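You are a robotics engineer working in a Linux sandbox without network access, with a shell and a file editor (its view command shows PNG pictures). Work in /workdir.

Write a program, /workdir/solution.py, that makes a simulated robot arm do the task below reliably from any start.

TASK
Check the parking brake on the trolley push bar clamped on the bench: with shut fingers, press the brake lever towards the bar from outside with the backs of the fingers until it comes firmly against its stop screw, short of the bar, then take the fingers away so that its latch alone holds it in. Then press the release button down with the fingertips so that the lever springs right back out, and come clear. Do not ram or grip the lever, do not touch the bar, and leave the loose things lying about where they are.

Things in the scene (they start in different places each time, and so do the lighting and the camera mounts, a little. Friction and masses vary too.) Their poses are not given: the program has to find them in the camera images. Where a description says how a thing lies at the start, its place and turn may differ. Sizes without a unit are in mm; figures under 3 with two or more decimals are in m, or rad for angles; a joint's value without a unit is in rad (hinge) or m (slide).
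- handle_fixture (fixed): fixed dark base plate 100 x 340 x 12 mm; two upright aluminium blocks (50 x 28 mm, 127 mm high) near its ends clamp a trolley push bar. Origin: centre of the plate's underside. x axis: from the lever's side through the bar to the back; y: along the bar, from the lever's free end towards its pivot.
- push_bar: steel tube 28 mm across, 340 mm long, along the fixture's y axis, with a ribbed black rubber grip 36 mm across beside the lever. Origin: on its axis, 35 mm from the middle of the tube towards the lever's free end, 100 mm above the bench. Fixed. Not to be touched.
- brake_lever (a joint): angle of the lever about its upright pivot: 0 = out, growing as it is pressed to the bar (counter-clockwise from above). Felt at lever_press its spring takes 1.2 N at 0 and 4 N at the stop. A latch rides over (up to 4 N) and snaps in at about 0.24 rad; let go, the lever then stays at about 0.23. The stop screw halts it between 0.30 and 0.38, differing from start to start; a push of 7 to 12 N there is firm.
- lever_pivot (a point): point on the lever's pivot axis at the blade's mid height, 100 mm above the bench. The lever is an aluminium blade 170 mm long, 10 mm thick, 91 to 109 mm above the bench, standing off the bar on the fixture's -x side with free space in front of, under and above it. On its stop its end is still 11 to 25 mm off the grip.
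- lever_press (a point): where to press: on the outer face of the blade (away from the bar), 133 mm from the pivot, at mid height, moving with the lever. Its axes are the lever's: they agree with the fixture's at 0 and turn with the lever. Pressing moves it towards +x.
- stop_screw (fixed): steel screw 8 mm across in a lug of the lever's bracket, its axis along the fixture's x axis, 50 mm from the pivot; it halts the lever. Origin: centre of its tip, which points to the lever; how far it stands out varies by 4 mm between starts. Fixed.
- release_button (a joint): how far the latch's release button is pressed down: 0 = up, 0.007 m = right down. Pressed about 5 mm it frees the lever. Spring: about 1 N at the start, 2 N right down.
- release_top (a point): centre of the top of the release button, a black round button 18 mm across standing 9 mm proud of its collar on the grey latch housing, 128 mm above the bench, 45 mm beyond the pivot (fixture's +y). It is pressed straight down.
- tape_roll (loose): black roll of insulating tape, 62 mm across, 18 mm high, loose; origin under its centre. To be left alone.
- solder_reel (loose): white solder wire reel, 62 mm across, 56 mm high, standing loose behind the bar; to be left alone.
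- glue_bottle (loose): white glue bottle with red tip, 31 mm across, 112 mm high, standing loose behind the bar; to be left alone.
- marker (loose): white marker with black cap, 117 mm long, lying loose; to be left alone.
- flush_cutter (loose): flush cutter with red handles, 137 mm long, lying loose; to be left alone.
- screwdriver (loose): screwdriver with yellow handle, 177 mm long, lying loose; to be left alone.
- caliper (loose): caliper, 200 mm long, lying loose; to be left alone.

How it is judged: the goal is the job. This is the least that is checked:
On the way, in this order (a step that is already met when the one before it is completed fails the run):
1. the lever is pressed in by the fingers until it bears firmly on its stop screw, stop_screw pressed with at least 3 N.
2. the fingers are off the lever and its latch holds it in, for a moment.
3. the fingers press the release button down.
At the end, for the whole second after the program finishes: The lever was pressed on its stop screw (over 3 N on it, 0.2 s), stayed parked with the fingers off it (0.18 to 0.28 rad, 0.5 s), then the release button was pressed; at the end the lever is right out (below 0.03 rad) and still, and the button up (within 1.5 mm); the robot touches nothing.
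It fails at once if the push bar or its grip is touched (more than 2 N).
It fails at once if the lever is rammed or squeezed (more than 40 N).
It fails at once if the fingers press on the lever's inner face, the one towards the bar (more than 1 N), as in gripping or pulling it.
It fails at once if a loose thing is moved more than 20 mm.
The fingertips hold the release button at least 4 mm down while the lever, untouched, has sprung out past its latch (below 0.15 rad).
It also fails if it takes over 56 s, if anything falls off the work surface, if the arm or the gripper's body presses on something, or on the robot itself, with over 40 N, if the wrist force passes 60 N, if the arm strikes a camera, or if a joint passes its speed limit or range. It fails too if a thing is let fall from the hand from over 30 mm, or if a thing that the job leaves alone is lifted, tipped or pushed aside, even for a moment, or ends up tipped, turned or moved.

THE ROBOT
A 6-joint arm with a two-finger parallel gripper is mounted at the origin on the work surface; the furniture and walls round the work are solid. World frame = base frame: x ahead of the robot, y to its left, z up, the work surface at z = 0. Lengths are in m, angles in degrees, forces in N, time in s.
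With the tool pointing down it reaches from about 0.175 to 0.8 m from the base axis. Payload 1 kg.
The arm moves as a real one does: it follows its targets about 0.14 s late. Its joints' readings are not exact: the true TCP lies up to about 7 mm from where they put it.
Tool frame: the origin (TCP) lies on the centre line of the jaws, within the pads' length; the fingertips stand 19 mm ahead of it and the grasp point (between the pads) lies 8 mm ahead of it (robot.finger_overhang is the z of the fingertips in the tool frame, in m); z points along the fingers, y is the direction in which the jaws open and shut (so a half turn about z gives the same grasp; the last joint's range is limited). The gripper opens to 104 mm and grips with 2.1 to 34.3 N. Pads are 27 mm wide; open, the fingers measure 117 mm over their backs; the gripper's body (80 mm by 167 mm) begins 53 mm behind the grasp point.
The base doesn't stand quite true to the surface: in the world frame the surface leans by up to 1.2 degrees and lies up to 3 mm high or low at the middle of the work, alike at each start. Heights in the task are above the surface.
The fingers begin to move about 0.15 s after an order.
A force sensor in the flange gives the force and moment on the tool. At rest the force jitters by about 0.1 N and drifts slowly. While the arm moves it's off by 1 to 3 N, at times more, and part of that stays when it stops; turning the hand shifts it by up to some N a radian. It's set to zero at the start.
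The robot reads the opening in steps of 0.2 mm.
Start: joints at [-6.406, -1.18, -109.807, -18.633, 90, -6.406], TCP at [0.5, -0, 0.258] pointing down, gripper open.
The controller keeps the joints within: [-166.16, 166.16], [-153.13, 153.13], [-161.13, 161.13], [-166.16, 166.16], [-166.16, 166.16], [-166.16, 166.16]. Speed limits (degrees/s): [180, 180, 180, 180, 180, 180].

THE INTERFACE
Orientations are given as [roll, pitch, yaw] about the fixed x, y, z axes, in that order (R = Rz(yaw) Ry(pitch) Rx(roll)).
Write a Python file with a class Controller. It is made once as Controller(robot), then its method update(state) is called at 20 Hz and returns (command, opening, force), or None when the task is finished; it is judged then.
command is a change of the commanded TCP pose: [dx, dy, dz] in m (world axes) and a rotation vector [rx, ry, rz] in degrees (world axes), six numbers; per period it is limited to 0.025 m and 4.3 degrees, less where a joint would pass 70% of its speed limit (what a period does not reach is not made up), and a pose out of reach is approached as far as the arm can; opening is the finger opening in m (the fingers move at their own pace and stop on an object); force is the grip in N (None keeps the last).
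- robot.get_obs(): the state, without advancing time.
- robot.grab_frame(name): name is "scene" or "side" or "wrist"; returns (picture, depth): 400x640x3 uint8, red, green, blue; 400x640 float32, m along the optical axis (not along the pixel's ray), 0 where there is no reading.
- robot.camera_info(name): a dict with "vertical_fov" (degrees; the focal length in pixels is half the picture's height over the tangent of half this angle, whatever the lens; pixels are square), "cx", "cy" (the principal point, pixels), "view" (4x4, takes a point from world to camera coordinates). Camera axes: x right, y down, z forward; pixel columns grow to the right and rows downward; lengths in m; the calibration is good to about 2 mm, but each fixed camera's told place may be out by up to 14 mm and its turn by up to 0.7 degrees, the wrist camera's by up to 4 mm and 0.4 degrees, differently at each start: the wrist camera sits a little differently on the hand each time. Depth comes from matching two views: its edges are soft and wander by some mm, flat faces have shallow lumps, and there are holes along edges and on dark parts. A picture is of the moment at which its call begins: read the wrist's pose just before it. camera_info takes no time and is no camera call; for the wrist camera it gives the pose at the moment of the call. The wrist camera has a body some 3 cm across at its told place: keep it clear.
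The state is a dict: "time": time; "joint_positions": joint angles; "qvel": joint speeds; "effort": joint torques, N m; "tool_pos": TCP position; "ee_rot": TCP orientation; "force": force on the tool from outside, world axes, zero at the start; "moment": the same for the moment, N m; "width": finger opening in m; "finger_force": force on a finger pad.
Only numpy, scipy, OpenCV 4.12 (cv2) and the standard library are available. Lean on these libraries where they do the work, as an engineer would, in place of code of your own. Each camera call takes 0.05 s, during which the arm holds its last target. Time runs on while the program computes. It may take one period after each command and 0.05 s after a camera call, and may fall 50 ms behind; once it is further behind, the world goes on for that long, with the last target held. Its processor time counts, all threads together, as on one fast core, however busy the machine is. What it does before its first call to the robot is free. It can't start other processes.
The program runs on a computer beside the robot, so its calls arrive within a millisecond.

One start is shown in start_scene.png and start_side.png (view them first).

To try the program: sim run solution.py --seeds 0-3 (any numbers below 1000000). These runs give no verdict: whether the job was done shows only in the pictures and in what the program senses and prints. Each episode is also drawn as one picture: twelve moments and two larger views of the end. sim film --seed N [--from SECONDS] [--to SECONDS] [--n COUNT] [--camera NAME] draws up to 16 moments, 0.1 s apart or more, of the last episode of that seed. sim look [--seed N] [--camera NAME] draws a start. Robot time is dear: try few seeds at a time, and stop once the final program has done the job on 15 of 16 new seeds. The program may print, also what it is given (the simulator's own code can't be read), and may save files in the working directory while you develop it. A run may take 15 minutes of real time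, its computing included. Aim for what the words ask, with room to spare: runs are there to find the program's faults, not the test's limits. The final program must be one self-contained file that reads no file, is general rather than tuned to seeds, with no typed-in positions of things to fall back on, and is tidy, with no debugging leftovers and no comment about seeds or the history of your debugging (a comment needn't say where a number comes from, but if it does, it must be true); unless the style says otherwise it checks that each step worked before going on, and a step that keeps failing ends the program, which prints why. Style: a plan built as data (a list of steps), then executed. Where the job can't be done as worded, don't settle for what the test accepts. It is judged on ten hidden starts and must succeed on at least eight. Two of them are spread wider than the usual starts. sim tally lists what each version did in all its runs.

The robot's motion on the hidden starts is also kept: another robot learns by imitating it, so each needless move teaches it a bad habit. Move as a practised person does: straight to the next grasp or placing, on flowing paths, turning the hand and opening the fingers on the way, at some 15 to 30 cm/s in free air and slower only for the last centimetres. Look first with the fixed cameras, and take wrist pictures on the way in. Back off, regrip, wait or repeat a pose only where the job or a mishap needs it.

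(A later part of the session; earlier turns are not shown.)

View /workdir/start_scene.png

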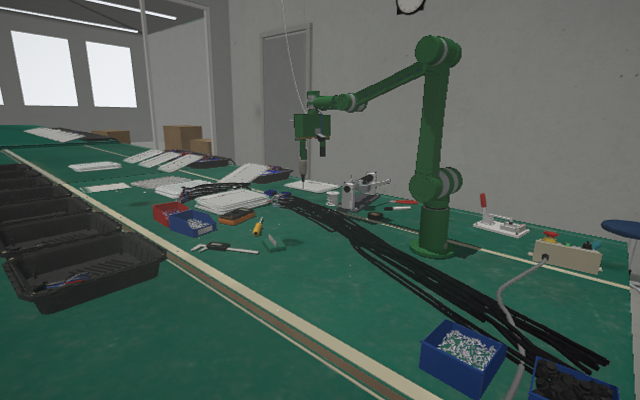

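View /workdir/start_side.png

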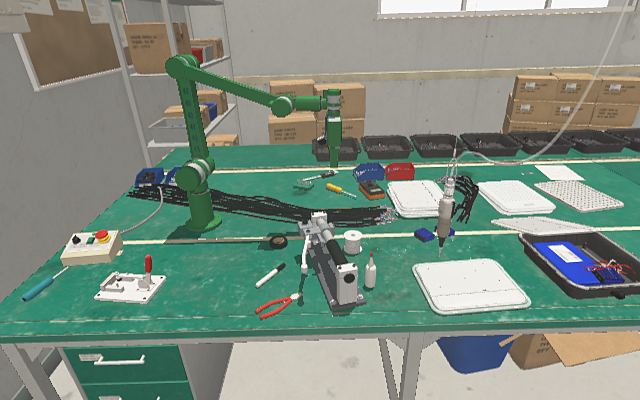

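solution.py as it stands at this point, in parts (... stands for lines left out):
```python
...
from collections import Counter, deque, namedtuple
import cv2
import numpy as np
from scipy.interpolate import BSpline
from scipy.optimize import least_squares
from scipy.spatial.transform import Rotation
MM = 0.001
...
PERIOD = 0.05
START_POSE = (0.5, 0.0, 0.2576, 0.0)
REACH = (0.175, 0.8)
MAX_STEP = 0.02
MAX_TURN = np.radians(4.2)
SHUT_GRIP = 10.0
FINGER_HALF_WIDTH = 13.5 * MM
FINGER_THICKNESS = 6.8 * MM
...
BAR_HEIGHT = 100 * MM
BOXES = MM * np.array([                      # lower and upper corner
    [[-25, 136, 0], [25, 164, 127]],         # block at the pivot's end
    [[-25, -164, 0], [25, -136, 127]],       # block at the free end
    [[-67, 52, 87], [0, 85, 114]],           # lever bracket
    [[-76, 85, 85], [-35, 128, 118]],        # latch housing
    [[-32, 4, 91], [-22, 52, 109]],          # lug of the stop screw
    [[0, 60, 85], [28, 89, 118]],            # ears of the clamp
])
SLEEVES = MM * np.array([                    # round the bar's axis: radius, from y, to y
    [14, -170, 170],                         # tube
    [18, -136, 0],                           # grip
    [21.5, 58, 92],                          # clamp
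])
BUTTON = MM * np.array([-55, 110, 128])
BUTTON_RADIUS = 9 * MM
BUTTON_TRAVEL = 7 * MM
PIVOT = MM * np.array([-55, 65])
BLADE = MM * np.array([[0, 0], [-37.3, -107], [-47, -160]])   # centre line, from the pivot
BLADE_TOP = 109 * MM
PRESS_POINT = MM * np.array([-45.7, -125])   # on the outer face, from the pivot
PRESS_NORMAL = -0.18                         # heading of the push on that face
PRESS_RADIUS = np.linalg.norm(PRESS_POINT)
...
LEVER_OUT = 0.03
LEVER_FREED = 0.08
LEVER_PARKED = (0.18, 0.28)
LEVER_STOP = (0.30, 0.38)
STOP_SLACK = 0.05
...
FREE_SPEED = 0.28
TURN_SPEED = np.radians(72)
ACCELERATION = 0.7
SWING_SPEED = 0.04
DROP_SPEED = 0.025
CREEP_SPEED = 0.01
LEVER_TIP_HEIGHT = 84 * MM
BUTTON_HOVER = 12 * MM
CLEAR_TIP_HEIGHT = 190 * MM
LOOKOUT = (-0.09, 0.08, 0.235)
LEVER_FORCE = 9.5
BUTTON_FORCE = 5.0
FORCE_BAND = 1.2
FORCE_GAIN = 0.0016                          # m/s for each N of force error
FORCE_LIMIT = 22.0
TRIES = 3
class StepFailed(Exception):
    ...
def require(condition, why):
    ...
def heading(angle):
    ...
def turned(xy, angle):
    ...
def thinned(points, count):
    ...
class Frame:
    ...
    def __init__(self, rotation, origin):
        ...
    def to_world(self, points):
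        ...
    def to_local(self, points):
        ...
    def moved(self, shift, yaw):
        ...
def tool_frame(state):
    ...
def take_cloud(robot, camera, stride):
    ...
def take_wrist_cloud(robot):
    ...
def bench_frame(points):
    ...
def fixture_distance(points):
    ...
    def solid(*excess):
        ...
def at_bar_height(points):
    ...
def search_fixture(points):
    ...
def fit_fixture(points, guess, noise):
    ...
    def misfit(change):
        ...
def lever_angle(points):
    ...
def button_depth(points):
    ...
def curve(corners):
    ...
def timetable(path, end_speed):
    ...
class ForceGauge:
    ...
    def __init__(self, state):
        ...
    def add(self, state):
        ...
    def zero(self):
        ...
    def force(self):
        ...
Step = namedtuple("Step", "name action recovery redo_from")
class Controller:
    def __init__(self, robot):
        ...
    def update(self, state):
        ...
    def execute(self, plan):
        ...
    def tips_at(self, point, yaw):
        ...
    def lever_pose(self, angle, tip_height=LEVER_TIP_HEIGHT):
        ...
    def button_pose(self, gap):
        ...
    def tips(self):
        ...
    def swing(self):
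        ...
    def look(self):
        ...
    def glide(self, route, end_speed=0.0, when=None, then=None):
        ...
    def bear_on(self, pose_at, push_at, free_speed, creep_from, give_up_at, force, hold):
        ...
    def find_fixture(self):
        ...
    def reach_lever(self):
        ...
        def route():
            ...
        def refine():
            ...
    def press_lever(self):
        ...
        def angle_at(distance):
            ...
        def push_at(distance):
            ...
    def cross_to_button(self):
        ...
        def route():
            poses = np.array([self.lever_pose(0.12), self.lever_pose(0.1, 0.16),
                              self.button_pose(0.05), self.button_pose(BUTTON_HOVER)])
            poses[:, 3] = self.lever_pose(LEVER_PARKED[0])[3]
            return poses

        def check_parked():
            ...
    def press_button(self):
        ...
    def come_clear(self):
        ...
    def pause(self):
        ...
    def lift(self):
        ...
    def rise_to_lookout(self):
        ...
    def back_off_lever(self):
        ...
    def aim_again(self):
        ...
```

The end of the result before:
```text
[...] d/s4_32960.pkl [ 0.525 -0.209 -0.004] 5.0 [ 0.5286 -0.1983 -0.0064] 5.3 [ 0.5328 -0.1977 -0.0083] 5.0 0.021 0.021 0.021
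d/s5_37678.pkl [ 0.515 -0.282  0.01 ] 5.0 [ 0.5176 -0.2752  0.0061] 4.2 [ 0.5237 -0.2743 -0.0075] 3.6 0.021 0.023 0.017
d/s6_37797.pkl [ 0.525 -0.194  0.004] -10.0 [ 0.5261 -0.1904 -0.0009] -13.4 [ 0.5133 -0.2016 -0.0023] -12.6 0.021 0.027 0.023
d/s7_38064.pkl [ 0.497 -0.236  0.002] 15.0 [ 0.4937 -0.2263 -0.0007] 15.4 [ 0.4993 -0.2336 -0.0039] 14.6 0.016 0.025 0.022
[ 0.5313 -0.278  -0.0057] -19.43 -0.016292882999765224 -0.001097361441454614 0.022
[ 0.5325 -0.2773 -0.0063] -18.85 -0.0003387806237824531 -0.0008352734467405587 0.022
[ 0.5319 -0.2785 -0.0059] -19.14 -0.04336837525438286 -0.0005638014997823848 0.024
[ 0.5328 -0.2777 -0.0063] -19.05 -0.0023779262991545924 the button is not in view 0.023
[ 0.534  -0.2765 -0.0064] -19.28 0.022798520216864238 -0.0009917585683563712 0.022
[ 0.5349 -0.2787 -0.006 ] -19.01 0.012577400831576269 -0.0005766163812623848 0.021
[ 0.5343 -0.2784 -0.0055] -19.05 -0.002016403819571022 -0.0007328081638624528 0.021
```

```bash
cd /workdir; cat > clear.py <<'E'
import numpy as np, solution as S
from scipy.spatial.transform import Rotation as R
class Rb:
    finger_overhang=.019
    def get_obs(s): return s.st
g=np.array([[x,y,z] for x in np.linspace(-.0135,.0135,4) for y in(-.007,.007) for z in np.linspace(-.045,.019,17)]+[[x,y,-.045] for x in np.linspace(-.04,.04,5) for y in np.linspace(-.0835,.0835,9)])
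def lev(p,a):
    L=np.array([S.PIVOT+S.turned(q,a) for q in np.r_[np.linspace(S.BLADE[0],S.BLADE[1],60),np.linspace(S.BLADE[1],S.BLADE[2],30)]]);r=np.full(90,.005);r[-1]=.0085
    d=(np.linalg.norm(p[:,None,:2]-L,axis=2)-r).min(1);return np.hypot(np.maximum(d,0),np.maximum(p[:,2]-.109,0)).min()
for x,y,yaw in [(.52,-.25,0),(.53,-.32,-20),(.5,-.19,20),(.46,-.15,40),(.58,-.15,-40),(.46,-.36,40),(.58,-.36,-40)]:
    r=Rb();p=np.array(S.START_POSE);mk=lambda p,t:dict(time=t,tool_pos=p[:3].copy(),ee_rot=[180,0,np.degrees(p[3])],force=np.zeros(3),width=0)
    r.st=mk(p,0);c=S.Controller(r);c.bar=S.Frame(R.from_euler('z',yaw,degrees=True),[x,y,0])
    c.look=lambda:(c.bar,None);S.lever_angle=lambda p:.23
    out=[]
    for gen,a in((c.reach_lever,0),(c.cross_to_button,.23)):
        if a: c.pose=c.lever_pose(.34);p=c.pose.copy();r.st=c.state=mk(p,0)
        c.targets=gen();t=r.st['time'];t0=t;D=[];V=[]
        while c.update(r.st) is not None:
            t+=.05;V.append(np.linalg.norm(.3*(c.pose-p)[:3])/.05);p=p+.3*(c.pose-p);r.st=mk(p,t)
            q=c.bar.to_local(S.tool_frame(r.st).to_world(g));D.append((S.fixture_distance(q).min(),lev(q,a),c.tips()[2]))
        D=np.array(D);m=D[:,2]>.1
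        out.append('T %.2f vmax %.2f fix %.0f lever(high) %.0f lever(end) %.0f'%(t-t0,max(V),D[:,0].min()*1e3,D[m,1].min()*1e3,D[-1,1]*1e3))
    print(x,y,yaw,out)
E
python3 clear.py
cat > tail.py <<'E'

import pickle, time as _t
_Base=Controller; _la=lever_angle; _bd=button_depth
def lever_angle(p):
    a=_la(p); print('   lever %.3f'%a); return a
def button_depth(p):
    a=_bd(p); print('   button %.1f'%(a*1e3)); return a
class _Rec:
    def __init__(s,r): s.r=r; s.finger_overhang=r.finger_overhang; s.fr=[]
    def get_obs(s): return s.r.get_obs()
    def camera_info(s,n): return s.r.camera_info(n)
    def grab_frame(s,n):
        o=s.r.get_obs();i=s.r.camera_info(n);f=s.r.grab_frame(n);s.fr.append((n,o,i)+tuple(f));return f
class Controller(_Base):
    def __init__(s,r):
        s.log=[];s.cur='';s.rec=_Rec(r)
        for n in 'find_fixture reach_lever press_lever cross_to_button press_button come_clear'.split():
            setattr(s,n,s.wrap(n,getattr(s,n)))
        super().__init__(s.rec)
    def wrap(s,n,f):
        def g():
            s.cur=n
            yield from f()
            print('%5.2f %-16s tips %s swing %.3f F %s bar %s %.1f'%(s.state['time'],n,(s.tips()*1e3).round(1),s.swing(),s.gauge.force().round(1),s.bar.origin.round(4),np.degrees(s.bar.yaw)))
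        return g
    def update(s,st):
        c=super().update(st)
        s.log.append(dict(st=st,step=s.cur,pose=s.pose.copy(),F=s.gauge.force(),tips=s.tips() if s.bar else None,swing=s.swing() if s.bar else None,bar=(s.bar.axes,s.bar.origin,s.bar.yaw) if s.bar else None))
        if c is None:
            name='d/r_%.4f_%.4f.pkl'%tuple(s.log[-1]['bar'][1][:2]) if s.bar else 'd/r_none.pkl'; print(name)
            pickle.dump((s.rec.fr,s.log),open(name,'wb'))
        return c
E
cat > show.py <<'E'
import pickle,sys,numpy as np
np.set_printoptions(suppress=True,linewidth=200)
fr,log=pickle.load(open(sys.argv[1],'rb'))
for l in log:
    st=l['st'];print('%.2f %-15s'%(st['time'],l['step']),(l['tips']*1e3).round(1),'sw %.3f'%l['swing'],'err',((l['pose'][:3]-st['tool_pos'])@l['bar'][0]*1e3).round(1),'yaw %.1f'%st['ee_rot'][2],'F',(l['F']@l['bar'][0]).round(1),'w %.1f'%(st['width']*1e3))
E
```

```text
0.52 -0.25 0 ['T 2.15 vmax 0.26 fix 46 lever(high) 17 lever(end) 15', 'T 1.40 vmax 0.27 fix 17 lever(high) 7 lever(end) 42']
0.53 -0.32 -20 ['T 2.45 vmax 0.25 fix 44 lever(high) 18 lever(end) 15', 'T 1.40 vmax 0.27 fix 17 lever(high) 7 lever(end) 42']
0.5 -0.19 20 ['T 1.95 vmax 0.27 fix 44 lever(high) 16 lever(end) 14', 'T 1.40 vmax 0.27 fix 17 lever(high) 7 lever(end) 42']
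0.46 -0.15 40 ['T 1.75 vmax 0.28 fix 45 lever(high) 15 lever(end) 14', 'T 1.40 vmax 0.27 fix 17 lever(high) 7 lever(end) 42']
0.58 -0.15 -40 ['T 2.70 vmax 0.20 fix 46 lever(high) 19 lever(end) 16', 'T 1.40 vmax 0.27 fix 17 lever(high) 7 lever(end) 42']
0.46 -0.36 40 ['T 2.40 vmax 0.28 fix 45 lever(high) 14 lever(end) 13', 'T 1.40 vmax 0.27 fix 17 lever(high) 7 lever(end) 42']
0.58 -0.36 -40 ['T 2.70 vmax 0.23 fix 46 lever(high) 21 lever(end) 16', 'T 1.40 vmax 0.27 fix 17 lever(high) 7 lever(end) 42']
```

```bash
cd /workdir; sed -i 's/self.lever_pose(0.12), self.lever_pose(0.1, 0.16)/self.lever_pose(0.08), self.lever_pose(0.08, 0.16)/; /^        yaw = self.pose\[3\]$/,+1d' solution.py; cat solution.py tail.py > dev.py; sim run dev.py --seeds 0; python3 show.py $(ls -t d/r_*|head -1)
```

```text
seed 0: ran (13.25 s)
  peaks (forces smoothed over 0.04 s; joint_speed as a share of its limit): {'wrist_N': 16.07, 'joint_speed': 0.35}
  printed:
     0.00 find_fixture     tips [-125.   256.1  238.8] swing -2.390 F [0. 0. 0.] bar [ 0.5289 -0.2773 -0.0072] -18.9
     2.40 reach_lever      tips [-125.9  -51.    89.7] swing -0.148 F [  4.5 -16.9  -1. ] bar [ 0.5341 -0.2786 -0.0057] -19.2
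     7.05 press_lever      tips [-60.4 -70.1  84.1] swing 0.360 F [-10.5   1.7   8.7] bar [ 0.5341 -0.2786 -0.0057] -19.2
       lever 0.217
     8.45 cross_to_button  tips [-55.7 110.5 147.9] swing -2.727 F [-0.3 -0.1  0.6] bar [ 0.5341 -0.2786 -0.0057] -19.2
       lever -0.011
    11.25 press_button     tips [-55.  109.9 120.8] swing -2.741 F [-0.5  0.8  3.7] bar [ 0.5341 -0.2786 -0.0057] -19.2
       lever 0.000
       button -0.8
    11.90 come_clear       tips [-56.5 110.4 182.7] swing -2.707 F [ 0.7 -0.4 -0.3] bar [ 0.5341 -0.2786 -0.0057] -19.2
    Brake checked: it reached its stop, stayed parked and sprang back out.
    d/r_0.5341_-0.2786.pkl
seed 0 drawn, picture: /workdir/pics/film_10_0.png
1 run
0.00 reach_lever     [-125.   256.1  238.8] sw -2.390 err [ 1.1 -5.9  1.7] yaw 0.1 F [0. 0. 0.] w 103.7
0.10 reach_lever     [-125.   256.1  238.9] sw -2.390 err [ 1.  -8.3  1.7] yaw 0.1 F [-0.  0.  0.] w 103.7
0.15 reach_lever     [-124.7  255.2  239.1] sw -2.390 err [ 0.6 -9.8  1.5] yaw -0.3 F [-0.2  0.4 -0.1] w 103.7
0.20 reach_lever     [-123.9  253.2  240. ] sw -2.390 err [ -0.1 -11.4   0.5] yaw -1.2 F [-0.8  0.9 -0.2] w 103.7
0.25 reach_lever     [-123.7  250.7  240.5] sw -2.387 err [ -0.5 -14.7  -0.1] yaw -2.3 F [-0.3  0.8 -0.2] w 97.4
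0.30 reach_lever     [-123.7  247.8  240.6] sw -2.382 err [ -0.7 -18.4  -0.2] yaw -3.5 F [0.2 0.5 0.2] w 86.0
0.35 reach_lever     [-123.9  244.1  240.5] sw -2.374 err [ -0.8 -22.2  -0.3] yaw -5.1 F [-0.   1.5  0.8] w 72.6
0.40 reach_lever     [-124.   239.3  240.5] sw -2.364 err [ -0.9 -25.6  -0.4] yaw -7.1 F [0.1 1.5 1. ] w 58.5
0.45 reach_lever     [-124.1  233.5  240.5] sw -2.352 err [ -1.  -28.1  -0.7] yaw -9.7 F [1.  0.7 1. ] w 44.5
0.50 reach_lever     [-124.2  226.7  240.4] sw -2.337 err [ -1.1 -29.7  -0.9] yaw -12.6 F [1.9 0.8 0.8] w 30.0
0.55 reach_lever     [-124.4  219.3  240.2] sw -2.319 err [ -1.2 -30.5  -1.2] yaw -15.8 F [ 2.1  0.9 -0.7] w 15.8
0.60 reach_lever     [-124.5  211.4  240. ] sw -2.298 err [ -1.2 -30.9  -1.5] yaw -19.2 F [ 2.1  0.3 -0.9] w 5.6
0.65 reach_lever     [-124.7  203.4  239.8] sw -2.274 err [ -1.3 -31.1  -1.8] yaw -22.7 F [2.3 0.6 0.2] w 1.9
0.70 reach_lever     [-124.9  195.2  239.4] sw -2.248 err [ -1.3 -31.2  -2.1] yaw -26.3 F [2.8 0.5 0.2] w 0.6
0.75 reach_lever     [-125.1  186.9  238.9] sw -2.219 err [ -1.3 -31.3  -2.5] yaw -29.9 F [ 3.  -1.4  0.6] w 0.4
0.80 reach_lever     [-125.3  178.7  238.4] sw -2.187 err [ -1.3 -31.3  -2.8] yaw -33.5 F [ 3.7 -1.3  0.1] w 0.4
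0.85 reach_lever     [-125.5  170.4  237.8] sw -2.152 err [ -1.3 -31.3  -3.2] yaw -37.1 F [ 5.7 -1.3 -0.2] w 0.4
0.90 reach_lever     [-125.7  162.1  237.1] sw -2.112 err [ -1.3 -31.2  -3.6] yaw -40.7 F [ 6.5 -2.2  0.1] w 0.4
0.95 reach_lever     [-125.9  153.7  236.3] sw -2.066 err [ -1.4 -31.1  -4. ] yaw -44.3 F [ 6.3 -2.6 -0.6] w 0.4
1.00 reach_lever     [-126.2  145.1  235.4] sw -2.015 err [ -1.4 -30.9  -4.5] yaw -47.9 F [ 7.1 -2.2 -1. ] w 0.4
1.05 reach_lever     [-126.4  136.6  234.3] sw -1.958 err [ -1.4 -30.7  -5. ] yaw -51.5 F [ 7.7 -1.7 -0.3] w 0.4
1.10 reach_lever     [-126.6  128.3  233.2] sw -1.895 err [ -1.4 -30.7  -5.6] yaw -55.1 F [ 8.2 -2.3  0.1] w 0.4
1.15 reach_lever     [-126.8  120.1  231.9] sw -1.825 err [ -1.4 -30.7  -6.2] yaw -58.7 F [ 9.1 -2.7 -0.1] w 0.4
1.20 reach_lever     [-127.   111.8  230.4] sw -1.747 err [ -1.4 -30.6  -6.8] yaw -62.3 F [ 9.8 -2.3 -0.1] w 0.4
1.25 reach_lever     [-131.1  102.2  228.5] sw -1.625 err [ -0.7 -38.6 -10.1] yaw -65.9 F [ 9.6 -3.  -0.1] w 0.4
1.35 reach_lever     [-131.5   86.   226.1] sw -1.438 err [  0.  -30.5 -10.5] yaw -72.4 F [ 9.  -4.2 -0.8] w 0.4
1.40 reach_lever     [-131.3   78.3  224.6] sw -1.343 err [  0.  -30.9 -12.1] yaw -75.1 F [ 9.3 -3.9 -1. ] w 0.4
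1.45 reach_lever     [-131.2   70.8  222. ] sw -1.247 err [  0.  -31.6 -13.1] yaw -78.0 F [10.2 -5.5 -0.1] w 0.4
1.50 reach_lever     [-131.    62.7  219.1] sw -1.140 err [ -0.1 -31.5 -14.1] yaw -81.6 F [10.6 -6.   0.1] w 0.4
1.55 reach_lever     [-130.9   53.6  216. ] sw -1.021 err [ -0.2 -30.5 -15.4] yaw -85.5 F [10.4 -5.2  0.4] w 0.4
1.60 reach_lever     [-130.8   44.6  212.7] sw -0.908 err [ -0.3 -29.8 -17.1] yaw -89.5 F [10.3 -6.3  0.7] w 0.4
1.65 reach_lever     [-130.7   36.2  208.9] sw -0.807 err [ -0.5 -29.5 -19.2] yaw -93.7 F [10.7 -7.   1.2] w 0.4
1.70 reach_lever     [-130.5   28.   204.8] sw -0.715 err [ -0.7 -29.4 -21.8] yaw -97.8 F [10.9 -8.4  1. ] w 0.4
1.75 reach_lever     [-130.4   20.   200.1] sw -0.633 err [ -0.9 -29.4 -25.1] yaw -101.8 F [10.6 -9.1  0. ] w 0.4
1.80 reach_lever     [-130.3   12.1  194.6] sw -0.558 err [ -1.2 -28.7 -28.4] yaw -105.6 F [10.1 -9.5 -0.1] w 0.4
1.85 reach_lever     [-130.2    4.4  188.4] sw -0.492 err [ -1.4 -27.7 -32. ] yaw -109.2 F [ 11.  -10.6  -0. ] w 0.4
1.90 reach_lever     [-130.3   -3.7  181.2] sw -0.430 err [ -1.4 -26.2 -36.6] yaw -112.8 F [ 11.9 -11.7   0.3] w 0.4
1.95 reach_lever     [-130.3  -11.5  173. ] sw -0.377 err [ -1.2 -24.1 -41.2] yaw -116.2 F [ 12.1 -12.    0.2] w 0.4
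2.00 reach_lever     [-130.3  -18.9  163.7] sw -0.331 err [ -0.8 -21.  -43.8] yaw -119.5 F [ 11.6 -12.4   0.5] w 0.4
2.05 reach_lever     [-130.3  -26.1  153.1] sw -0.291 err [  0.1 -17.  -43.7] yaw -122.5 F [ 11.4 -12.8   1.1] w 0.4
2.10 reach_lever     [-130.5  -32.8  141.5] sw -0.257 err [  1.5 -12.6 -41. ] yaw -125.0 F [ 10.9 -13.3   1.4] w 0.4
2.15 reach_lever     [-130.4  -37.9  130. ] sw -0.232 err [  3.   -9.5 -36.5] yaw -126.9 F [  9.1 -13.6   0.7] w 0.4
2.20 reach_lever     [-130.1  -42.   119.1] sw -0.211 err [  4.7  -7.2 -30.7] yaw -128.1 F [  8.4 -14.3  -0.1] w 0.4
2.25 reach_lever     [-129.3  -45.1  109.5] sw -0.193 err [  6.2  -5.6 -24.1] yaw -128.7 F [  9.1 -14.9   0.7] w 0.4
2.30 reach_lever     [-128.1  -47.6  101.5] sw -0.176 err [  7.2  -4.5 -17.3] yaw -128.8 F [  9.5 -14.    0.9] w 0.4
2.35 reach_lever     [-126.8  -49.6   95.1] sw -0.159 err [  7.3  -3.4 -11.1] yaw -128.5 F [  9.6 -14.    0.2] w 0.4
2.40 press_lever     [-125.9  -51.    89.7] sw -0.148 err [ 8.1 -2.9 -5.7] yaw -127.8 F [ 0.3 -0.3 -1.1] w 0.4
2.45 press_lever     [-124.2  -52.3   86.8] sw -0.133 err [ 8.2 -2.6 -2.8] yaw -126.9 F [-0.2  0.2 -1.2] w 0.4
2.50 press_lever     [-122.   -53.4   85.5] sw -0.115 err [ 7.8 -2.4 -1.5] yaw -126.0 F [-0.4  0.  -0.8] w 0.4
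2.55 press_lever     [-119.9  -54.3   84.9] sw -0.098 err [ 7.6 -2.3 -0.9] yaw -125.1 F [-0.1 -0.3 -0.5] w 0.4
2.60 press_lever     [-117.9  -55.3   84.5] sw -0.082 err [ 7.4 -2.2 -0.5] yaw -124.2 F [-0.1 -0.5 -0.4] w 0.4
2.65 press_lever     [-115.9  -56.2   84.5] sw -0.065 err [ 7.3 -2.1 -0.5] yaw -123.3 F [ 0.1 -0.4 -0.4] w 0.4
2.70 press_lever     [-113.9  -57.2   84.5] sw -0.049 err [ 7.2 -1.9 -0.5] yaw -122.4 F [ 0.   0.2 -0.7] w 0.4
2.75 press_lever     [-112.1  -58.    84.5] sw -0.034 err [ 7.2 -1.8 -0.5] yaw -121.5 F [-0.2  0.5 -1. ] w 0.4
2.80 press_lever     [-110.2  -58.8   84.5] sw -0.019 err [ 7.3 -1.7 -0.5] yaw -120.7 F [ 0.3  0.3 -1. ] w 0.4
2.85 press_lever     [-108.5  -59.6   84.4] sw -0.005 err [ 7.4 -1.7 -0.4] yaw -119.8 F [-0.3 -0.2  0.2] w 0.4
2.90 press_lever     [-106.7  -60.3   84.4] sw 0.009 err [ 7.5 -1.7 -0.4] yaw -118.9 F [-1.3 -0.2  1.5] w 0.4
2.95 press_lever     [-104.9  -61.1   84.4] sw 0.024 err [ 7.6 -1.6 -0.4] yaw -118.1 F [-1.6  0.5  1.8] w 0.4
3.00 press_lever     [-102.9  -61.8   84.4] sw 0.039 err [ 7.5 -1.5 -0.4] yaw -117.2 F [-2.2  0.   1.9] w 0.4
3.05 press_lever     [-100.9  -62.5   84.3] sw 0.054 err [ 7.5 -1.4 -0.3] yaw -116.4 F [-2.2 -0.3  2. ] w 0.4
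3.10 press_lever     [-99.  -63.1  84.3] sw 0.070 err [ 7.5 -1.3 -0.3] yaw -115.6 F [-2.2  0.9  2.3] w 0.4
3.15 press_lever     [-97.  -63.8  84.3] sw 0.085 err [ 7.4 -1.1 -0.3] yaw -114.7 F [-2.5  1.2  2. ] w 0.4
3.20 press_lever     [-95.  -64.4  84.3] sw 0.101 err [ 7.4 -1.  -0.3] yaw -113.8 F [-2.9  0.3  1.9] w 0.4
3.25 press_lever     [-93.  -64.9  84.3] sw 0.116 err [ 7.4 -0.9 -0.3] yaw -113.0 F [-2.8  0.2  2.5] w 0.4
3.30 press_lever     [-91.  -65.5  84.3] sw 0.131 err [ 7.3 -0.8 -0.3] yaw -112.1 F [-2.6  0.2  2.4] w 0.4
3.35 press_lever     [-89.  -66.   84.3] sw 0.146 err [ 7.3 -0.8 -0.3] yaw -111.3 F [-2.9 -0.5  2.3] w 0.4
3.40 press_lever     [-87.  -66.5  84.3] sw 0.161 err [ 7.3 -0.7 -0.3] yaw -110.4 F [-3.3 -0.8  2.9] w 0.4
3.45 press_lever     [-85.  -66.9  84.3] sw 0.177 err [ 7.3 -0.6 -0.3] yaw -109.5 F [-3.6 -0.5  3.3] w 0.4
3.50 press_lever     [-83.  -67.4  84.3] sw 0.192 err [ 7.3 -0.5 -0.3] yaw -108.7 F [-3.  -0.1  2.6] w 0.4
3.55 press_lever     [-81.  -67.8  84.3] sw 0.207 err [ 7.1 -0.3 -0.3] yaw -107.8 F [-2.3 -0.5  1.7] w 0.4
3.60 press_lever     [-79.1 -68.1  84.3] sw 0.221 err [ 6.5 -0.2 -0.3] yaw -106.9 F [-3.1 -1.   1.8] w 0.4
3.65 press_lever     [-77.2 -68.4  84.3] sw 0.236 err [ 5.6  0.  -0.3] yaw -106.1 F [-4.1 -0.8  2.3] w 0.4
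3.70 press_lever     [-75.4 -68.7  84.3] sw 0.249 err [ 4.6  0.2 -0.3] yaw -105.3 F [-3.8 -1.   3. ] w 0.4
3.75 press_lever     [-73.9 -68.9  84.3] sw 0.260 err [ 3.7  0.3 -0.3] yaw -104.7 F [-3.7 -1.   3. ] w 0.4
3.80 press_lever     [-72.6 -69.1  84.3] sw 0.270 err [ 2.9  0.4 -0.3] yaw -104.2 F [-3.6 -1.2  3.2] w 0.4
3.85 press_lever     [-71.6 -69.2  84.3] sw 0.277 err [ 2.4  0.5 -0.3] yaw -103.7 F [-3.4 -1.5  3.7] w 0.4
3.90 press_lever     [-70.9 -69.3  84.3] sw 0.283 err [ 2.1  0.5 -0.3] yaw -103.4 F [-3.5 -1.7  3.3] w 0.4
3.95 press_lever     [-70.2 -69.3  84.3] sw 0.288 err [ 1.9  0.6 -0.3] yaw -103.1 F [-3.8 -1.6  3.1] w 0.4
4.00 press_lever     [-69.7 -69.4  84.3] sw 0.292 err [ 1.7  0.6 -0.3] yaw -102.9 F [-4.5 -1.4  3.4] w 0.4
4.05 press_lever     [-69.1 -69.5  84.3] sw 0.296 err [ 1.6  0.6 -0.3] yaw -102.7 F [-4.4 -1.5  3.5] w 0.4
4.10 press_lever     [-68.7 -69.5  84.3] sw 0.299 err [ 1.6  0.6 -0.3] yaw -102.5 F [-3.9 -1.8  3.6] w 0.4
4.15 press_lever     [-68.2 -69.5  84.2] sw 0.302 err [ 1.6  0.6 -0.2] yaw -102.3 F [-3.9 -2.   3.7] w 0.4
4.20 press_lever     [-67.8 -69.6  84.2] sw 0.306 err [ 1.6  0.6 -0.2] yaw -102.1 F [-3.9 -2.1  4. ] w 0.4
4.25 press_lever     [-67.4 -69.6  84.2] sw 0.309 err [ 1.6  0.6 -0.2] yaw -101.9 F [-3.6 -2.3  4.2] w 0.4
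4.30 press_lever     [-66.9 -69.6  84.2] sw 0.312 err [ 1.6  0.6 -0.2] yaw -101.7 F [-3.5 -2.5  4.1] w 0.4
4.35 press_lever     [-66.5 -69.7  84.2] sw 0.315 err [ 1.6  0.6 -0.2] yaw -101.5 F [-3.8 -2.8  3.6] w 0.4
4.40 press_lever     [-66.  -69.7  84.2] sw 0.319 err [ 1.6  0.6 -0.2] yaw -101.3 F [-4.3 -3.   3.5] w 0.4
4.45 press_lever     [-65.6 -69.7  84.2] sw 0.322 err [ 1.5  0.6 -0.2] yaw -101.1 F [-4.3 -2.7  3.6] w 0.4
4.50 press_lever     [-65.1 -69.8  84.2] sw 0.325 err [ 1.5  0.6 -0.2] yaw -101.0 F [-3.9 -2.8  3.8] w 0.4
4.55 press_lever     [-64.7 -69.8  84.2] sw 0.328 err [ 1.5  0.6 -0.2] yaw -100.8 F [-3.9 -2.8  4.2] w 0.4
4.60 press_lever     [-64.3 -69.8  84.2] sw 0.331 err [ 1.5  0.6 -0.2] yaw -100.6 F [-3.9 -2.8  4.2] w 0.4
4.65 press_lever     [-63.9 -69.8  84.2] sw 0.335 err [ 1.5  0.6 -0.2] yaw -100.4 F [-4.  -3.1  4.2] w 0.4
4.70 press_lever     [-63.5 -69.9  84.2] sw 0.338 err [ 1.5  0.6 -0.2] yaw -100.2 F [-4.3 -3.3  4.3] w 0.4
4.75 press_lever     [-63.1 -69.9  84.2] sw 0.341 err [ 1.4  0.6 -0.2] yaw -100.1 F [-4.3 -3.6  4.6] w 0.4
4.80 press_lever     [-62.7 -69.9  84.2] sw 0.344 err [ 1.4  0.6 -0.2] yaw -99.9 F [-4.2 -3.6  4.2] w 0.4
4.85 press_lever     [-62.3 -69.9  84.2] sw 0.347 err [ 1.4  0.6 -0.2] yaw -99.7 F [-4.1 -3.5  3.9] w 0.4
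4.90 press_lever     [-61.9 -69.9  84.2] sw 0.350 err [ 1.4  0.6 -0.2] yaw -99.6 F [-4.  -3.4  4.1] w 0.4
4.95 press_lever     [-61.5 -70.   84.2] sw 0.353 err [ 1.5  0.6 -0.2] yaw -99.4 F [-4.1 -3.   4.1] w 0.4
5.00 press_lever     [-61.1 -70.   84.2] sw 0.355 err [ 1.5  0.6 -0.2] yaw -99.2 F [-4.2 -3.1  4.1] w 0.4
5.05 press_lever     [-60.7 -70.   84.2] sw 0.358 err [ 1.4  0.6 -0.2] yaw -99.0 F [-4.7 -3.3  4.5] w 0.4
5.10 press_lever     [-60.6 -70.1  84.2] sw 0.359 err [ 1.5  0.7 -0.2] yaw -98.9 F [-6.6 -2.9  5.7] w 0.4
5.15 press_lever     [-60.5 -70.1  84.1] sw 0.360 err [ 1.4  0.7 -0.1] yaw -98.7 F [-9.2 -2.6  7.1] w 0.4
5.20 press_lever     [-60.4 -70.1  84.1] sw 0.360 err [ 1.2  0.7 -0.1] yaw -98.6 F [-11.   -2.4   8.5] w 0.4
5.25 press_lever     [-60.4 -70.1  84.1] sw 0.361 err [ 1.   0.7 -0.1] yaw -98.5 F [-12.   -2.3   9.6] w 0.4
5.30 press_lever     [-60.4 -70.1  84.1] sw 0.361 err [ 0.7  0.8 -0.1] yaw -98.4 F [-12.3  -1.9   9.9] w 0.4
5.35 press_lever     [-60.4 -70.1  84.1] sw 0.361 err [ 0.5  0.8 -0.1] yaw -98.4 F [-12.3  -1.4  10.1] w 0.4
5.40 press_lever     [-60.4 -70.1  84.1] sw 0.361 err [ 0.3  0.8 -0.1] yaw -98.4 F [-12.4  -1.4  10.1] w 0.4
5.45 press_lever     [-60.4 -70.1  84.1] sw 0.361 err [ 0.   0.8 -0.1] yaw -98.5 F [-12.5  -1.6  10. ] w 0.4
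5.50 press_lever     [-60.4 -70.1  84.1] sw 0.361 err [-0.2  0.8 -0.1] yaw -98.6 F [-12.7  -1.7  10.1] w 0.4
5.55 press_lever     [-60.4 -70.1  84. ] sw 0.360 err [-0.4  0.8 -0. ] yaw -98.6 F [-12.6  -1.7  10.2] w 0.4
5.60 press_lever     [-60.4 -70.1  84.1] sw 0.360 err [-0.7  0.8 -0.1] yaw -98.7 F [-12.5  -1.7  10.2] w 0.4
5.65 press_lever     [-60.5 -70.1  84.1] sw 0.360 err [-0.8  0.8 -0.1] yaw -98.8 F [-12.3  -1.8   9.9] w 0.4
5.70 press_lever     [-60.5 -70.1  84.1] sw 0.360 err [-0.9  0.8 -0.1] yaw -98.9 F [-11.2  -2.1   9.2] w 0.4
5.75 press_lever     [-60.5 -70.   84.1] sw 0.359 err [-0.9  0.7 -0.1] yaw -99.0 F [-9.8 -2.6  8.4] w 0.4
5.80 press_lever     [-60.6 -70.   84.1] sw 0.359 err [-0.8  0.7 -0.1] yaw -99.1 F [-8.7 -2.8  7.7] w 0.4
5.85 press_lever     [-60.6 -70.   84.1] sw 0.359 err [-0.7  0.7 -0.1] yaw -99.1 F [-8.2 -2.9  7.1] w 0.4
5.90 press_lever     [-60.6 -70.   84.1] sw 0.359 err [-0.6  0.7 -0.1] yaw -99.2 F [-7.8 -3.   7. ] w 0.4
5.95 press_lever     [-60.6 -70.   84.1] sw 0.359 err [-0.4  0.7 -0.1] yaw -99.2 F [-7.6 -3.   7. ] w 0.4
6.00 press_lever     [-60.6 -70.   84.1] sw 0.359 err [-0.3  0.7 -0.1] yaw -99.2 F [-7.5 -3.   7. ] w 0.4
6.05 press_lever     [-60.6 -70.   84.1] sw 0.359 err [-0.2  0.7 -0.1] yaw -99.2 F [-7.6 -3.   7.1] w 0.4
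6.10 press_lever     [-60.6 -70.   84.1] sw 0.359 err [-0.1  0.7 -0.1] yaw -99.2 F [-7.7 -2.9  7. ] w 0.4
6.15 press_lever     [-60.6 -70.   84.1] sw 0.359 err [ 0.1  0.7 -0.1] yaw -99.1 F [-7.5 -2.9  6.9] w 0.4
6.20 press_lever     [-60.6 -70.   84.1] sw 0.359 err [ 0.2  0.7 -0.1] yaw -99.1 F [-7.3 -3.   6.8] w 0.4
6.25 press_lever     [-60.6 -70.   84.1] sw 0.359 err [ 0.4  0.7 -0.1] yaw -99.0 F [-7.3 -3.1  6.7] w 0.4
6.30 press_lever     [-60.6 -70.   84.1] sw 0.359 err [ 0.5  0.7 -0.1] yaw -99.0 F [-7.3 -3.3  6.5] w 0.4
6.35 press_lever     [-60.6 -70.   84.1] sw 0.359 err [ 0.7  0.7 -0.1] yaw -98.9 F [-7.1 -3.2  6.5] w 0.4
6.40 press_lever     [-60.6 -70.   84.1] sw 0.359 err [ 0.8  0.7 -0.1] yaw -98.9 F [-7.  -3.2  6.3] w 0.4
6.45 press_lever     [-60.6 -70.1  84.1] sw 0.359 err [ 1.   0.7 -0.1] yaw -98.8 F [-7.4 -3.1  6.2] w 0.4
6.50 press_lever     [-60.5 -70.1  84.1] sw 0.359 err [ 1.   0.7 -0.1] yaw -98.7 F [-8.1 -2.8  6.8] w 0.4
6.55 press_lever     [-60.5 -70.1  84.1] sw 0.360 err [ 1.   0.7 -0.1] yaw -98.7 F [-8.9 -2.7  7.3] w 0.4
6.60 press_lever     [-60.5 -70.1  84.1] sw 0.360 err [ 1.   0.7 -0.1] yaw -98.6 F [-9.5 -2.5  7.9] w 0.4
6.65 press_lever     [-60.5 -70.1  84.1] sw 0.360 err [ 0.9  0.7 -0.1] yaw -98.6 F [-10.   -2.2   8.2] w 0.4
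6.70 press_lever     [-60.4 -70.1  84.1] sw 0.360 err [ 0.8  0.7 -0.1] yaw -98.6 F [-10.3  -1.9   8.4] w 0.4
6.75 press_lever     [-60.4 -70.1  84.1] sw 0.360 err [ 0.7  0.7 -0.1] yaw -98.6 F [-10.3  -1.7   8.6] w 0.4
6.80 press_lever     [-60.4 -70.1  84.1] sw 0.360 err [ 0.7  0.7 -0.1] yaw -98.6 F [-10.4  -1.7   8.7] w 0.4
6.85 press_lever     [-60.5 -70.1  84.1] sw 0.360 err [ 0.6  0.7 -0.1] yaw -98.6 F [-10.4  -1.8   8.6] w 0.4
6.90 press_lever     [-60.4 -70.1  84.1] sw 0.360 err [ 0.5  0.7 -0.1] yaw -98.6 F [-10.4  -2.    8.6] w 0.4
6.95 press_lever     [-60.4 -70.1  84.1] sw 0.360 err [ 0.4  0.7 -0.1] yaw -98.6 F [-10.6  -1.9   8.6] w 0.4
7.00 press_lever     [-60.5 -70.1  84.1] sw 0.360 err [ 0.3  0.7 -0.1] yaw -98.6 F [-10.7  -1.7   8.6] w 0.4
7.05 cross_to_button [-60.4 -70.1  84.1] sw 0.360 err [-1.2  1.  -0.1] yaw -98.6 F [-10.6  -1.8   8.6] w 0.4
7.10 cross_to_button [-60.4 -70.1  84.1] sw 0.360 err [-3.   1.3  0. ] yaw -98.7 F [-10.7  -1.8   8.7] w 0.4
7.15 cross_to_button [-60.5 -70.1  84.1] sw 0.360 err [-6.9  2.   0.4] yaw -98.8 F [-10.3  -1.8   8.5] w 0.4
7.20 cross_to_button [-60.8 -70.   84.2] sw 0.357 err [-12.1   3.    1.6] yaw -99.1 F [-6.8 -3.   6.2] w 0.4
7.25 cross_to_button [-62.6 -69.4  84. ] sw 0.344 err [-16.6   4.    4.8] yaw -99.6 F [-3.6 -4.2  2.7] w 0.4
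7.30 cross_to_button [-66.1 -68.6  83.6] sw 0.317 err [-18.2   4.8   9.3] yaw -100.8 F [-2.8 -4.7  1. ] w 0.4
7.35 cross_to_button [-71.1 -67.   83.7] sw 0.279 err [-17.4   5.5  14.6] yaw -102.0 F [-1.7 -4.3  0.4] w 0.4
7.40 cross_to_button [-76.4 -64.7  84.8] sw 0.237 err [-14.8   6.3  20.2] yaw -103.4 F [-1.8 -2.9 -0.3] w 0.4
7.45 cross_to_button [-81.  -61.6  87.5] sw 0.198 err [-11.7   7.6  25.3] yaw -104.6 F [-1.9 -0.8 -1.3] w 0.4
7.50 cross_to_button [-83.7 -58.7  93.1] sw 0.172 err [-9.  10.5 28.1] yaw -105.8 F [-0.6  0.5 -0.9] w 0.4
7.55 cross_to_button [-86.7 -56.4  99.4] sw 0.145 err [-5.  15.6 30.3] yaw -106.9 F [ 0.5  0.4 -0.5] w 0.4
7.60 cross_to_button [-88.9 -52.9 106.3] sw 0.120 err [-0.9 21.3 31.3] yaw -107.7 F [ 0.4  0.1 -1.2] w 0.4
7.65 cross_to_button [-89.8 -47.8 113.8] sw 0.101 err [ 2.7 27.2 30.9] yaw -108.3 F [-0.3 -1.2 -0.9] w 0.4
7.70 cross_to_button [-90.4 -41.  120.9] sw 0.079 err [ 6.2 32.8 29.9] yaw -108.7 F [-0.6 -1.  -1.1] w 0.4
7.75 cross_to_button [-89.5 -32.8 128.2] sw 0.062 err [ 8.5 37.3 27.4] yaw -109.0 F [-1.1 -0.5 -0.8] w 0.4
7.80 cross_to_button [-87.5 -23.2 135.5] sw 0.048 err [ 9.7 40.7 24. ] yaw -109.1 F [-0.7 -0.3  0.1] w 0.4
7.85 cross_to_button [-84.9 -12.3 142.1] sw 0.031 err [10.4 43.1 20.4] yaw -109.2 F [0.5 0.2 0.3] w 0.4
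7.90 cross_to_button [-82.1  -0.4 147.6] sw 0.007 err [10.9 44.7 16.9] yaw -109.2 F [0.3 0.5 0.8] w 0.4
7.95 cross_to_button [-79.2  12.1 152.2] sw -0.028 err [12.7 51.6 13.1] yaw -109.2 F [-0.7  0.4  1. ] w 0.4
8.05 cross_to_button [-73.4  38.4 158.4] sw -0.205 err [11.5 44.1  5.9] yaw -108.9 F [-0.9  0.8 -0.3] w 0.4
8.10 cross_to_button [-71.3  47.7 160.3] sw -0.356 err [11.8 44.2  1.6] yaw -108.8 F [-0.5  0.8 -0.5] w 0.4
8.15 cross_to_button [-68.   58.4 161.8] sw -0.702 err [10.3 40.8 -3.4] yaw -109.2 F [-0.9 -2.6  0.1] w 0.4
8.20 cross_to_button [-64.5  73.7 161.9] sw -1.914 err [ 8.1 30.8 -7.6] yaw -109.2 F [-1.6 -2.6  0.3] w 0.4
8.25 cross_to_button [-62.   88.2 160.4] sw -2.450 err [  6.4  19.9 -10.8] yaw -108.8 F [-0.1  0.8  0.5] w 0.4
8.30 cross_to_button [-60.1  96.5 157.8] sw -2.580 err [  4.9  13.2 -12.9] yaw -108.7 F [1.2 0.6 0.1] w 0.4
8.35 cross_to_button [-58.5 104.1 154.4] sw -2.652 err [  3.4   6.  -12.7] yaw -108.7 F [ 0.5 -0.8  0.4] w 0.4
8.40 cross_to_button [-57.1 108.3 150.8] sw -2.692 err [  2.1   1.9 -10.8] yaw -108.7 F [-0.1 -0.7  0.7] w 0.4
8.45 press_button    [-55.7 110.5 147.9] sw -2.727 err [ 0.6 -0.4 -9.1] yaw -108.8 F [-0.   0.5  0.2] w 0.4
8.50 press_button    [-55.1 111.5 144.8] sw -2.739 err [ 0.1 -1.4 -7.3] yaw -108.9 F [ 0.1  0.8 -0.2] w 0.4
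8.55 press_button    [-54.9 111.6 142.3] sw 3.541 err [-0.1 -1.5 -6. ] yaw -109.0 F [ 0.4  0.8 -0.7] w 0.4
8.60 press_button    [-54.8 111.1 140.3] sw 3.538 err [-0.2 -1.1 -5.3] yaw -109.1 F [ 0.6  0.3 -0.9] w 0.4
8.65 press_button    [-54.8 110.7 138.8] sw 3.537 err [-0.2 -0.7 -5.1] yaw -109.1 F [ 0.8 -0.2 -0.9] w 0.4
8.70 press_button    [-54.8 110.6 137.4] sw 3.537 err [-0.2 -0.6 -4.9] yaw -109.1 F [ 0.6 -0.2 -0.5] w 0.4
8.75 press_button    [-54.8 110.8 136.1] sw 3.537 err [-0.2 -0.8 -4.8] yaw -109.1 F [ 0.7  0.7 -0.3] w 0.4
8.80 press_button    [-54.8 110.6 134.8] sw 3.538 err [-0.2 -0.6 -4.8] yaw -109.1 F [ 0.8  1.  -0.5] w 0.4
8.85 press_button    [-54.8 110.5 133.5] sw 3.538 err [-0.2 -0.5 -4.7] yaw -109.2 F [ 0.3  0.8 -0.7] w 0.4
8.90 press_button    [-54.9 110.4 132.2] sw 3.539 err [-0.1 -0.4 -4.4] yaw -109.2 F [ 0.1  0.4 -0.8] w 0.4
8.95 press_button    [-54.9 110.3 130.9] sw 3.539 err [-0.1 -0.3 -3.8] yaw -109.2 F [-0.1 -0.1 -0.6] w 0.4
9.00 press_button    [-54.9 110.2 129.7] sw 3.541 err [-0.1 -0.2 -3.1] yaw -109.2 F [-0.1 -0.3 -0.2] w 0.4
9.05 press_button    [-55.  110.1 128.6] sw 3.541 err [-0.  -0.2 -2.5] yaw -109.2 F [ 0.1 -0.2 -0.2] w 0.4
9.10 press_button    [-54.9 110.1 127.8] sw 3.541 err [-0.1 -0.1 -2. ] yaw -109.2 F [-0.5  0.   0.5] w 0.4
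9.15 press_button    [-54.8 110.1 127.6] sw 3.538 err [-0.2 -0.1 -2. ] yaw -109.2 F [-1.8  0.6  2.1] w 0.4
9.20 press_button    [-54.8 110.1 127.1] sw 3.538 err [-0.1 -0.1 -1.7] yaw -109.2 F [-2.4  0.5  2.7] w 0.4
9.25 press_button    [-54.9 110.1 126.7] sw 3.539 err [-0.1 -0.1 -1.5] yaw -109.2 F [-2.3  0.5  2.7] w 0.4
9.30 press_button    [-54.9 110.1 126.2] sw 3.540 err [-0.1 -0.1 -1.2] yaw -109.2 F [-1.9  0.5  2.2] w 0.4
9.35 press_button    [-54.9 110.1 125.7] sw 3.540 err [-0.1 -0.1 -1. ] yaw -109.2 F [-0.7  0.7  1.1] w 0.4
9.40 press_button    [-55.  110.  125.2] sw 3.542 err [-0.   0.  -0.9] yaw -109.2 F [0.2 0.6 0.2] w 0.4
9.45 press_button    [-55.  109.9 124.8] sw -2.740 err [ 0.   0.1 -0.9] yaw -109.2 F [ 0.2  0.4 -0. ] w 0.4
9.50 press_button    [-55.  110.  124.7] sw 3.541 err [-0.   0.  -1.1] yaw -109.2 F [-0.5  0.5  0.4] w 0.4
9.55 press_button    [-55.  109.9 124.4] sw 3.541 err [-0.   0.1 -1.2] yaw -109.2 F [-0.9  0.5  0.7] w 0.4
9.60 press_button    [-55.  110.  124.1] sw 3.541 err [-0.   0.  -1.2] yaw -109.2 F [-0.7  0.4  1.1] w 0.4
9.65 press_button    [-55.  109.9 123.7] sw 3.541 err [-0.   0.  -1.2] yaw -109.2 F [-0.7  0.1  1.3] w 0.4
9.70 press_button    [-55.  110.  123.4] sw 3.542 err [-0.   0.  -1.1] yaw -109.2 F [-0.8  0.1  1.2] w 0.4
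9.75 press_button    [-55.  109.9 123.1] sw 3.541 err [-0.   0.1 -1.1] yaw -109.2 F [-0.9  0.   1.1] w 0.4
9.80 press_button    [-55.  109.9 122.8] sw 3.542 err [-0.   0.1 -1.1] yaw -109.2 F [-1.   0.2  1.1] w 0.4
9.85 press_button    [-55.  109.9 122.5] sw 3.541 err [-0.   0.1 -1.1] yaw -109.2 F [-0.9  0.5  1.4] w 0.4
9.90 press_button    [-55.  109.9 122.2] sw 3.541 err [-0.   0.1 -1.1] yaw -109.2 F [-1.1  0.5  1.5] w 0.4
9.95 press_button    [-55.  109.9 121.8] sw 3.542 err [-0.   0.1 -1. ] yaw -109.2 F [-1.3  0.5  1.5] w 0.4
10.00 press_button    [-55.  109.9 121.6] sw 3.541 err [-0.   0.1 -1. ] yaw -109.2 F [-1.2  0.4  1.6] w 0.4
10.05 press_button    [-55.  109.9 121.3] sw 3.542 err [-0.   0.1 -1. ] yaw -109.2 F [-1.4  0.4  1.4] w 0.4
10.10 press_button    [-55.  109.9 121. ] sw 3.541 err [-0.   0.1 -1. ] yaw -109.2 F [-1.4  0.6  1.5] w 0.4
10.15 press_button    [-54.9 109.9 120.8] sw 3.540 err [-0.1  0.1 -1.1] yaw -109.2 F [-1.8  0.8  2.4] w 0.4
10.20 press_button    [-54.9 109.9 120.8] sw 3.539 err [-0.1  0.1 -1.1] yaw -109.2 F [-3.1  1.   3.6] w 0.4
10.25 press_button    [-54.8 109.9 120.8] sw 3.538 err [-0.2  0.1 -1.1] yaw -109.2 F [-4.4  0.8  5. ] w 0.4
10.30 press_button    [-54.8 109.9 120.7] sw 3.538 err [-0.2  0.1 -0.9] yaw -109.2 F [-5.3  0.8  6.1] w 0.4
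10.35 press_button    [-54.8 109.9 120.7] sw 3.537 err [-0.2  0.1 -0.8] yaw -109.2 F [-5.6  0.8  6.5] w 0.4
10.40 press_button    [-54.8 109.9 120.7] sw 3.537 err [-0.2  0.1 -0.7] yaw -109.2 F [-5.9  0.9  6.6] w 0.4
10.45 press_button    [-54.8 109.9 120.7] sw 3.537 err [-0.2  0.1 -0.5] yaw -109.2 F [-6.   1.   6.7] w 0.4
10.50 press_button    [-54.8 109.9 120.7] sw 3.537 err [-0.2  0.1 -0.4] yaw -109.2 F [-6.   1.   6.7] w 0.4
10.55 press_button    [-54.8 109.9 120.7] sw 3.537 err [-0.2  0.1 -0.2] yaw -109.2 F [-5.9  1.1  6.8] w 0.4
10.60 press_button    [-54.8 109.9 120.7] sw 3.537 err [-0.2  0.1 -0.1] yaw -109.2 F [-5.8  1.1  6.9] w 0.4
10.65 press_button    [-54.8 109.9 120.7] sw 3.537 err [-0.2  0.1  0.1] yaw -109.2 F [-5.8  1.1  6.9] w 0.4
10.70 press_button    [-54.8 109.9 120.7] sw 3.538 err [-0.2  0.1  0.3] yaw -109.2 F [-5.7  1.1  6.8] w 0.4
10.75 press_button    [-54.8 109.9 120.7] sw 3.538 err [-0.2  0.1  0.4] yaw -109.2 F [-5.6  1.   6.9] w 0.4
10.80 press_button    [-54.8 109.9 120.7] sw 3.538 err [-0.2  0.1  0.6] yaw -109.2 F [-5.5  0.9  6.9] w 0.4
10.85 press_button    [-54.8 109.9 120.7] sw 3.538 err [-0.1  0.1  0.8] yaw -109.2 F [-5.1  0.9  7. ] w 0.4
10.90 press_button    [-54.9 109.9 120.7] sw 3.539 err [-0.1  0.1  0.9] yaw -109.2 F [-4.6  1.   7.1] w 0.4
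10.95 press_button    [-54.9 109.9 120.7] sw 3.539 err [-0.1  0.1  1.1] yaw -109.2 F [-3.9  1.   6.8] w 0.4
11.00 press_button    [-54.9 109.9 120.7] sw 3.540 err [-0.1  0.1  1.1] yaw -109.2 F [-3.1  0.9  6. ] w 0.4
11.05 press_button    [-54.9 109.9 120.7] sw 3.541 err [-0.   0.1  1.2] yaw -109.2 F [-2.3  0.9  5.4] w 0.4
11.10 press_button    [-55.  109.9 120.8] sw 3.541 err [-0.   0.1  1.1] yaw -109.2 F [-1.9  0.7  5. ] w 0.4
11.15 press_button    [-55.  109.9 120.8] sw 3.541 err [-0.   0.1  1.1] yaw -109.2 F [-1.6  0.6  4.5] w 0.4
11.20 press_button    [-55.  109.9 120.8] sw 3.542 err [0.  0.1 1. ] yaw -109.2 F [-1.4  0.7  4.1] w 0.4
11.25 come_clear      [-55.  109.9 120.8] sw -2.741 err [-0.   0.1  4.5] yaw -109.2 F [-0.8  0.6  3.7] w 0.4
11.35 come_clear      [-55.1 109.9 120.9] sw -2.739 err [-0.1  0.1  8.8] yaw -109.2 F [0.  0.5 2.6] w 0.4
11.40 come_clear      [-55.2 110.  121.5] sw -2.736 err [-0.   0.2 14.3] yaw -109.2 F [1.4 0.3 1.2] w 0.4
11.45 come_clear      [-55.4 110.  123.6] sw -2.732 err [-0.   0.2 20.1] yaw -109.3 F [ 2.1  0.1 -0.1] w 0.4
11.50 come_clear      [-55.8 110.  126.9] sw -2.724 err [ 0.1  0.3 26.4] yaw -109.3 F [ 1.7  0.1 -1.4] w 0.4
11.55 come_clear      [-56.5 110.  131.3] sw -2.707 err [ 0.7  0.3 32.5] yaw -109.3 F [ 0.8  0.4 -2. ] w 0.4
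11.60 come_clear      [-57.  110.1 137.5] sw -2.697 err [ 1.   0.3 35.2] yaw -109.3 F [-0.1  0.2 -1.5] w 0.4
11.65 come_clear      [-57.  110.2 145.6] sw -2.697 err [ 0.8  0.3 34.2] yaw -109.3 F [ 0.4  0.3 -0.5] w 0.4
11.70 come_clear      [-56.8 110.2 154.8] sw -2.702 err [ 0.5  0.3 30.4] yaw -109.3 F [ 0.7  0.  -0.1] w 0.4
11.75 come_clear      [-56.5 110.3 163.7] sw -2.707 err [ 0.3  0.3 25.1] yaw -109.3 F [ 0.7 -0.7 -0.3] w 0.4
11.80 come_clear      [-56.5 110.3 171.5] sw -2.709 err [ 0.2  0.2 18.9] yaw -109.3 F [ 0.7 -0.2 -0.3] w 0.4
11.85 come_clear      [-56.5 110.4 177.9] sw -2.708 err [ 0.2  0.2 13.1] yaw -109.3 F [ 0.2 -0.  -0. ] w 0.4
11.90 come_clear      [-56.5 110.4 182.7] sw -2.707 err [0.3 0.1 8.3] yaw -109.3 F [ 0.8 -0.2 -0.3] w 0.4
```

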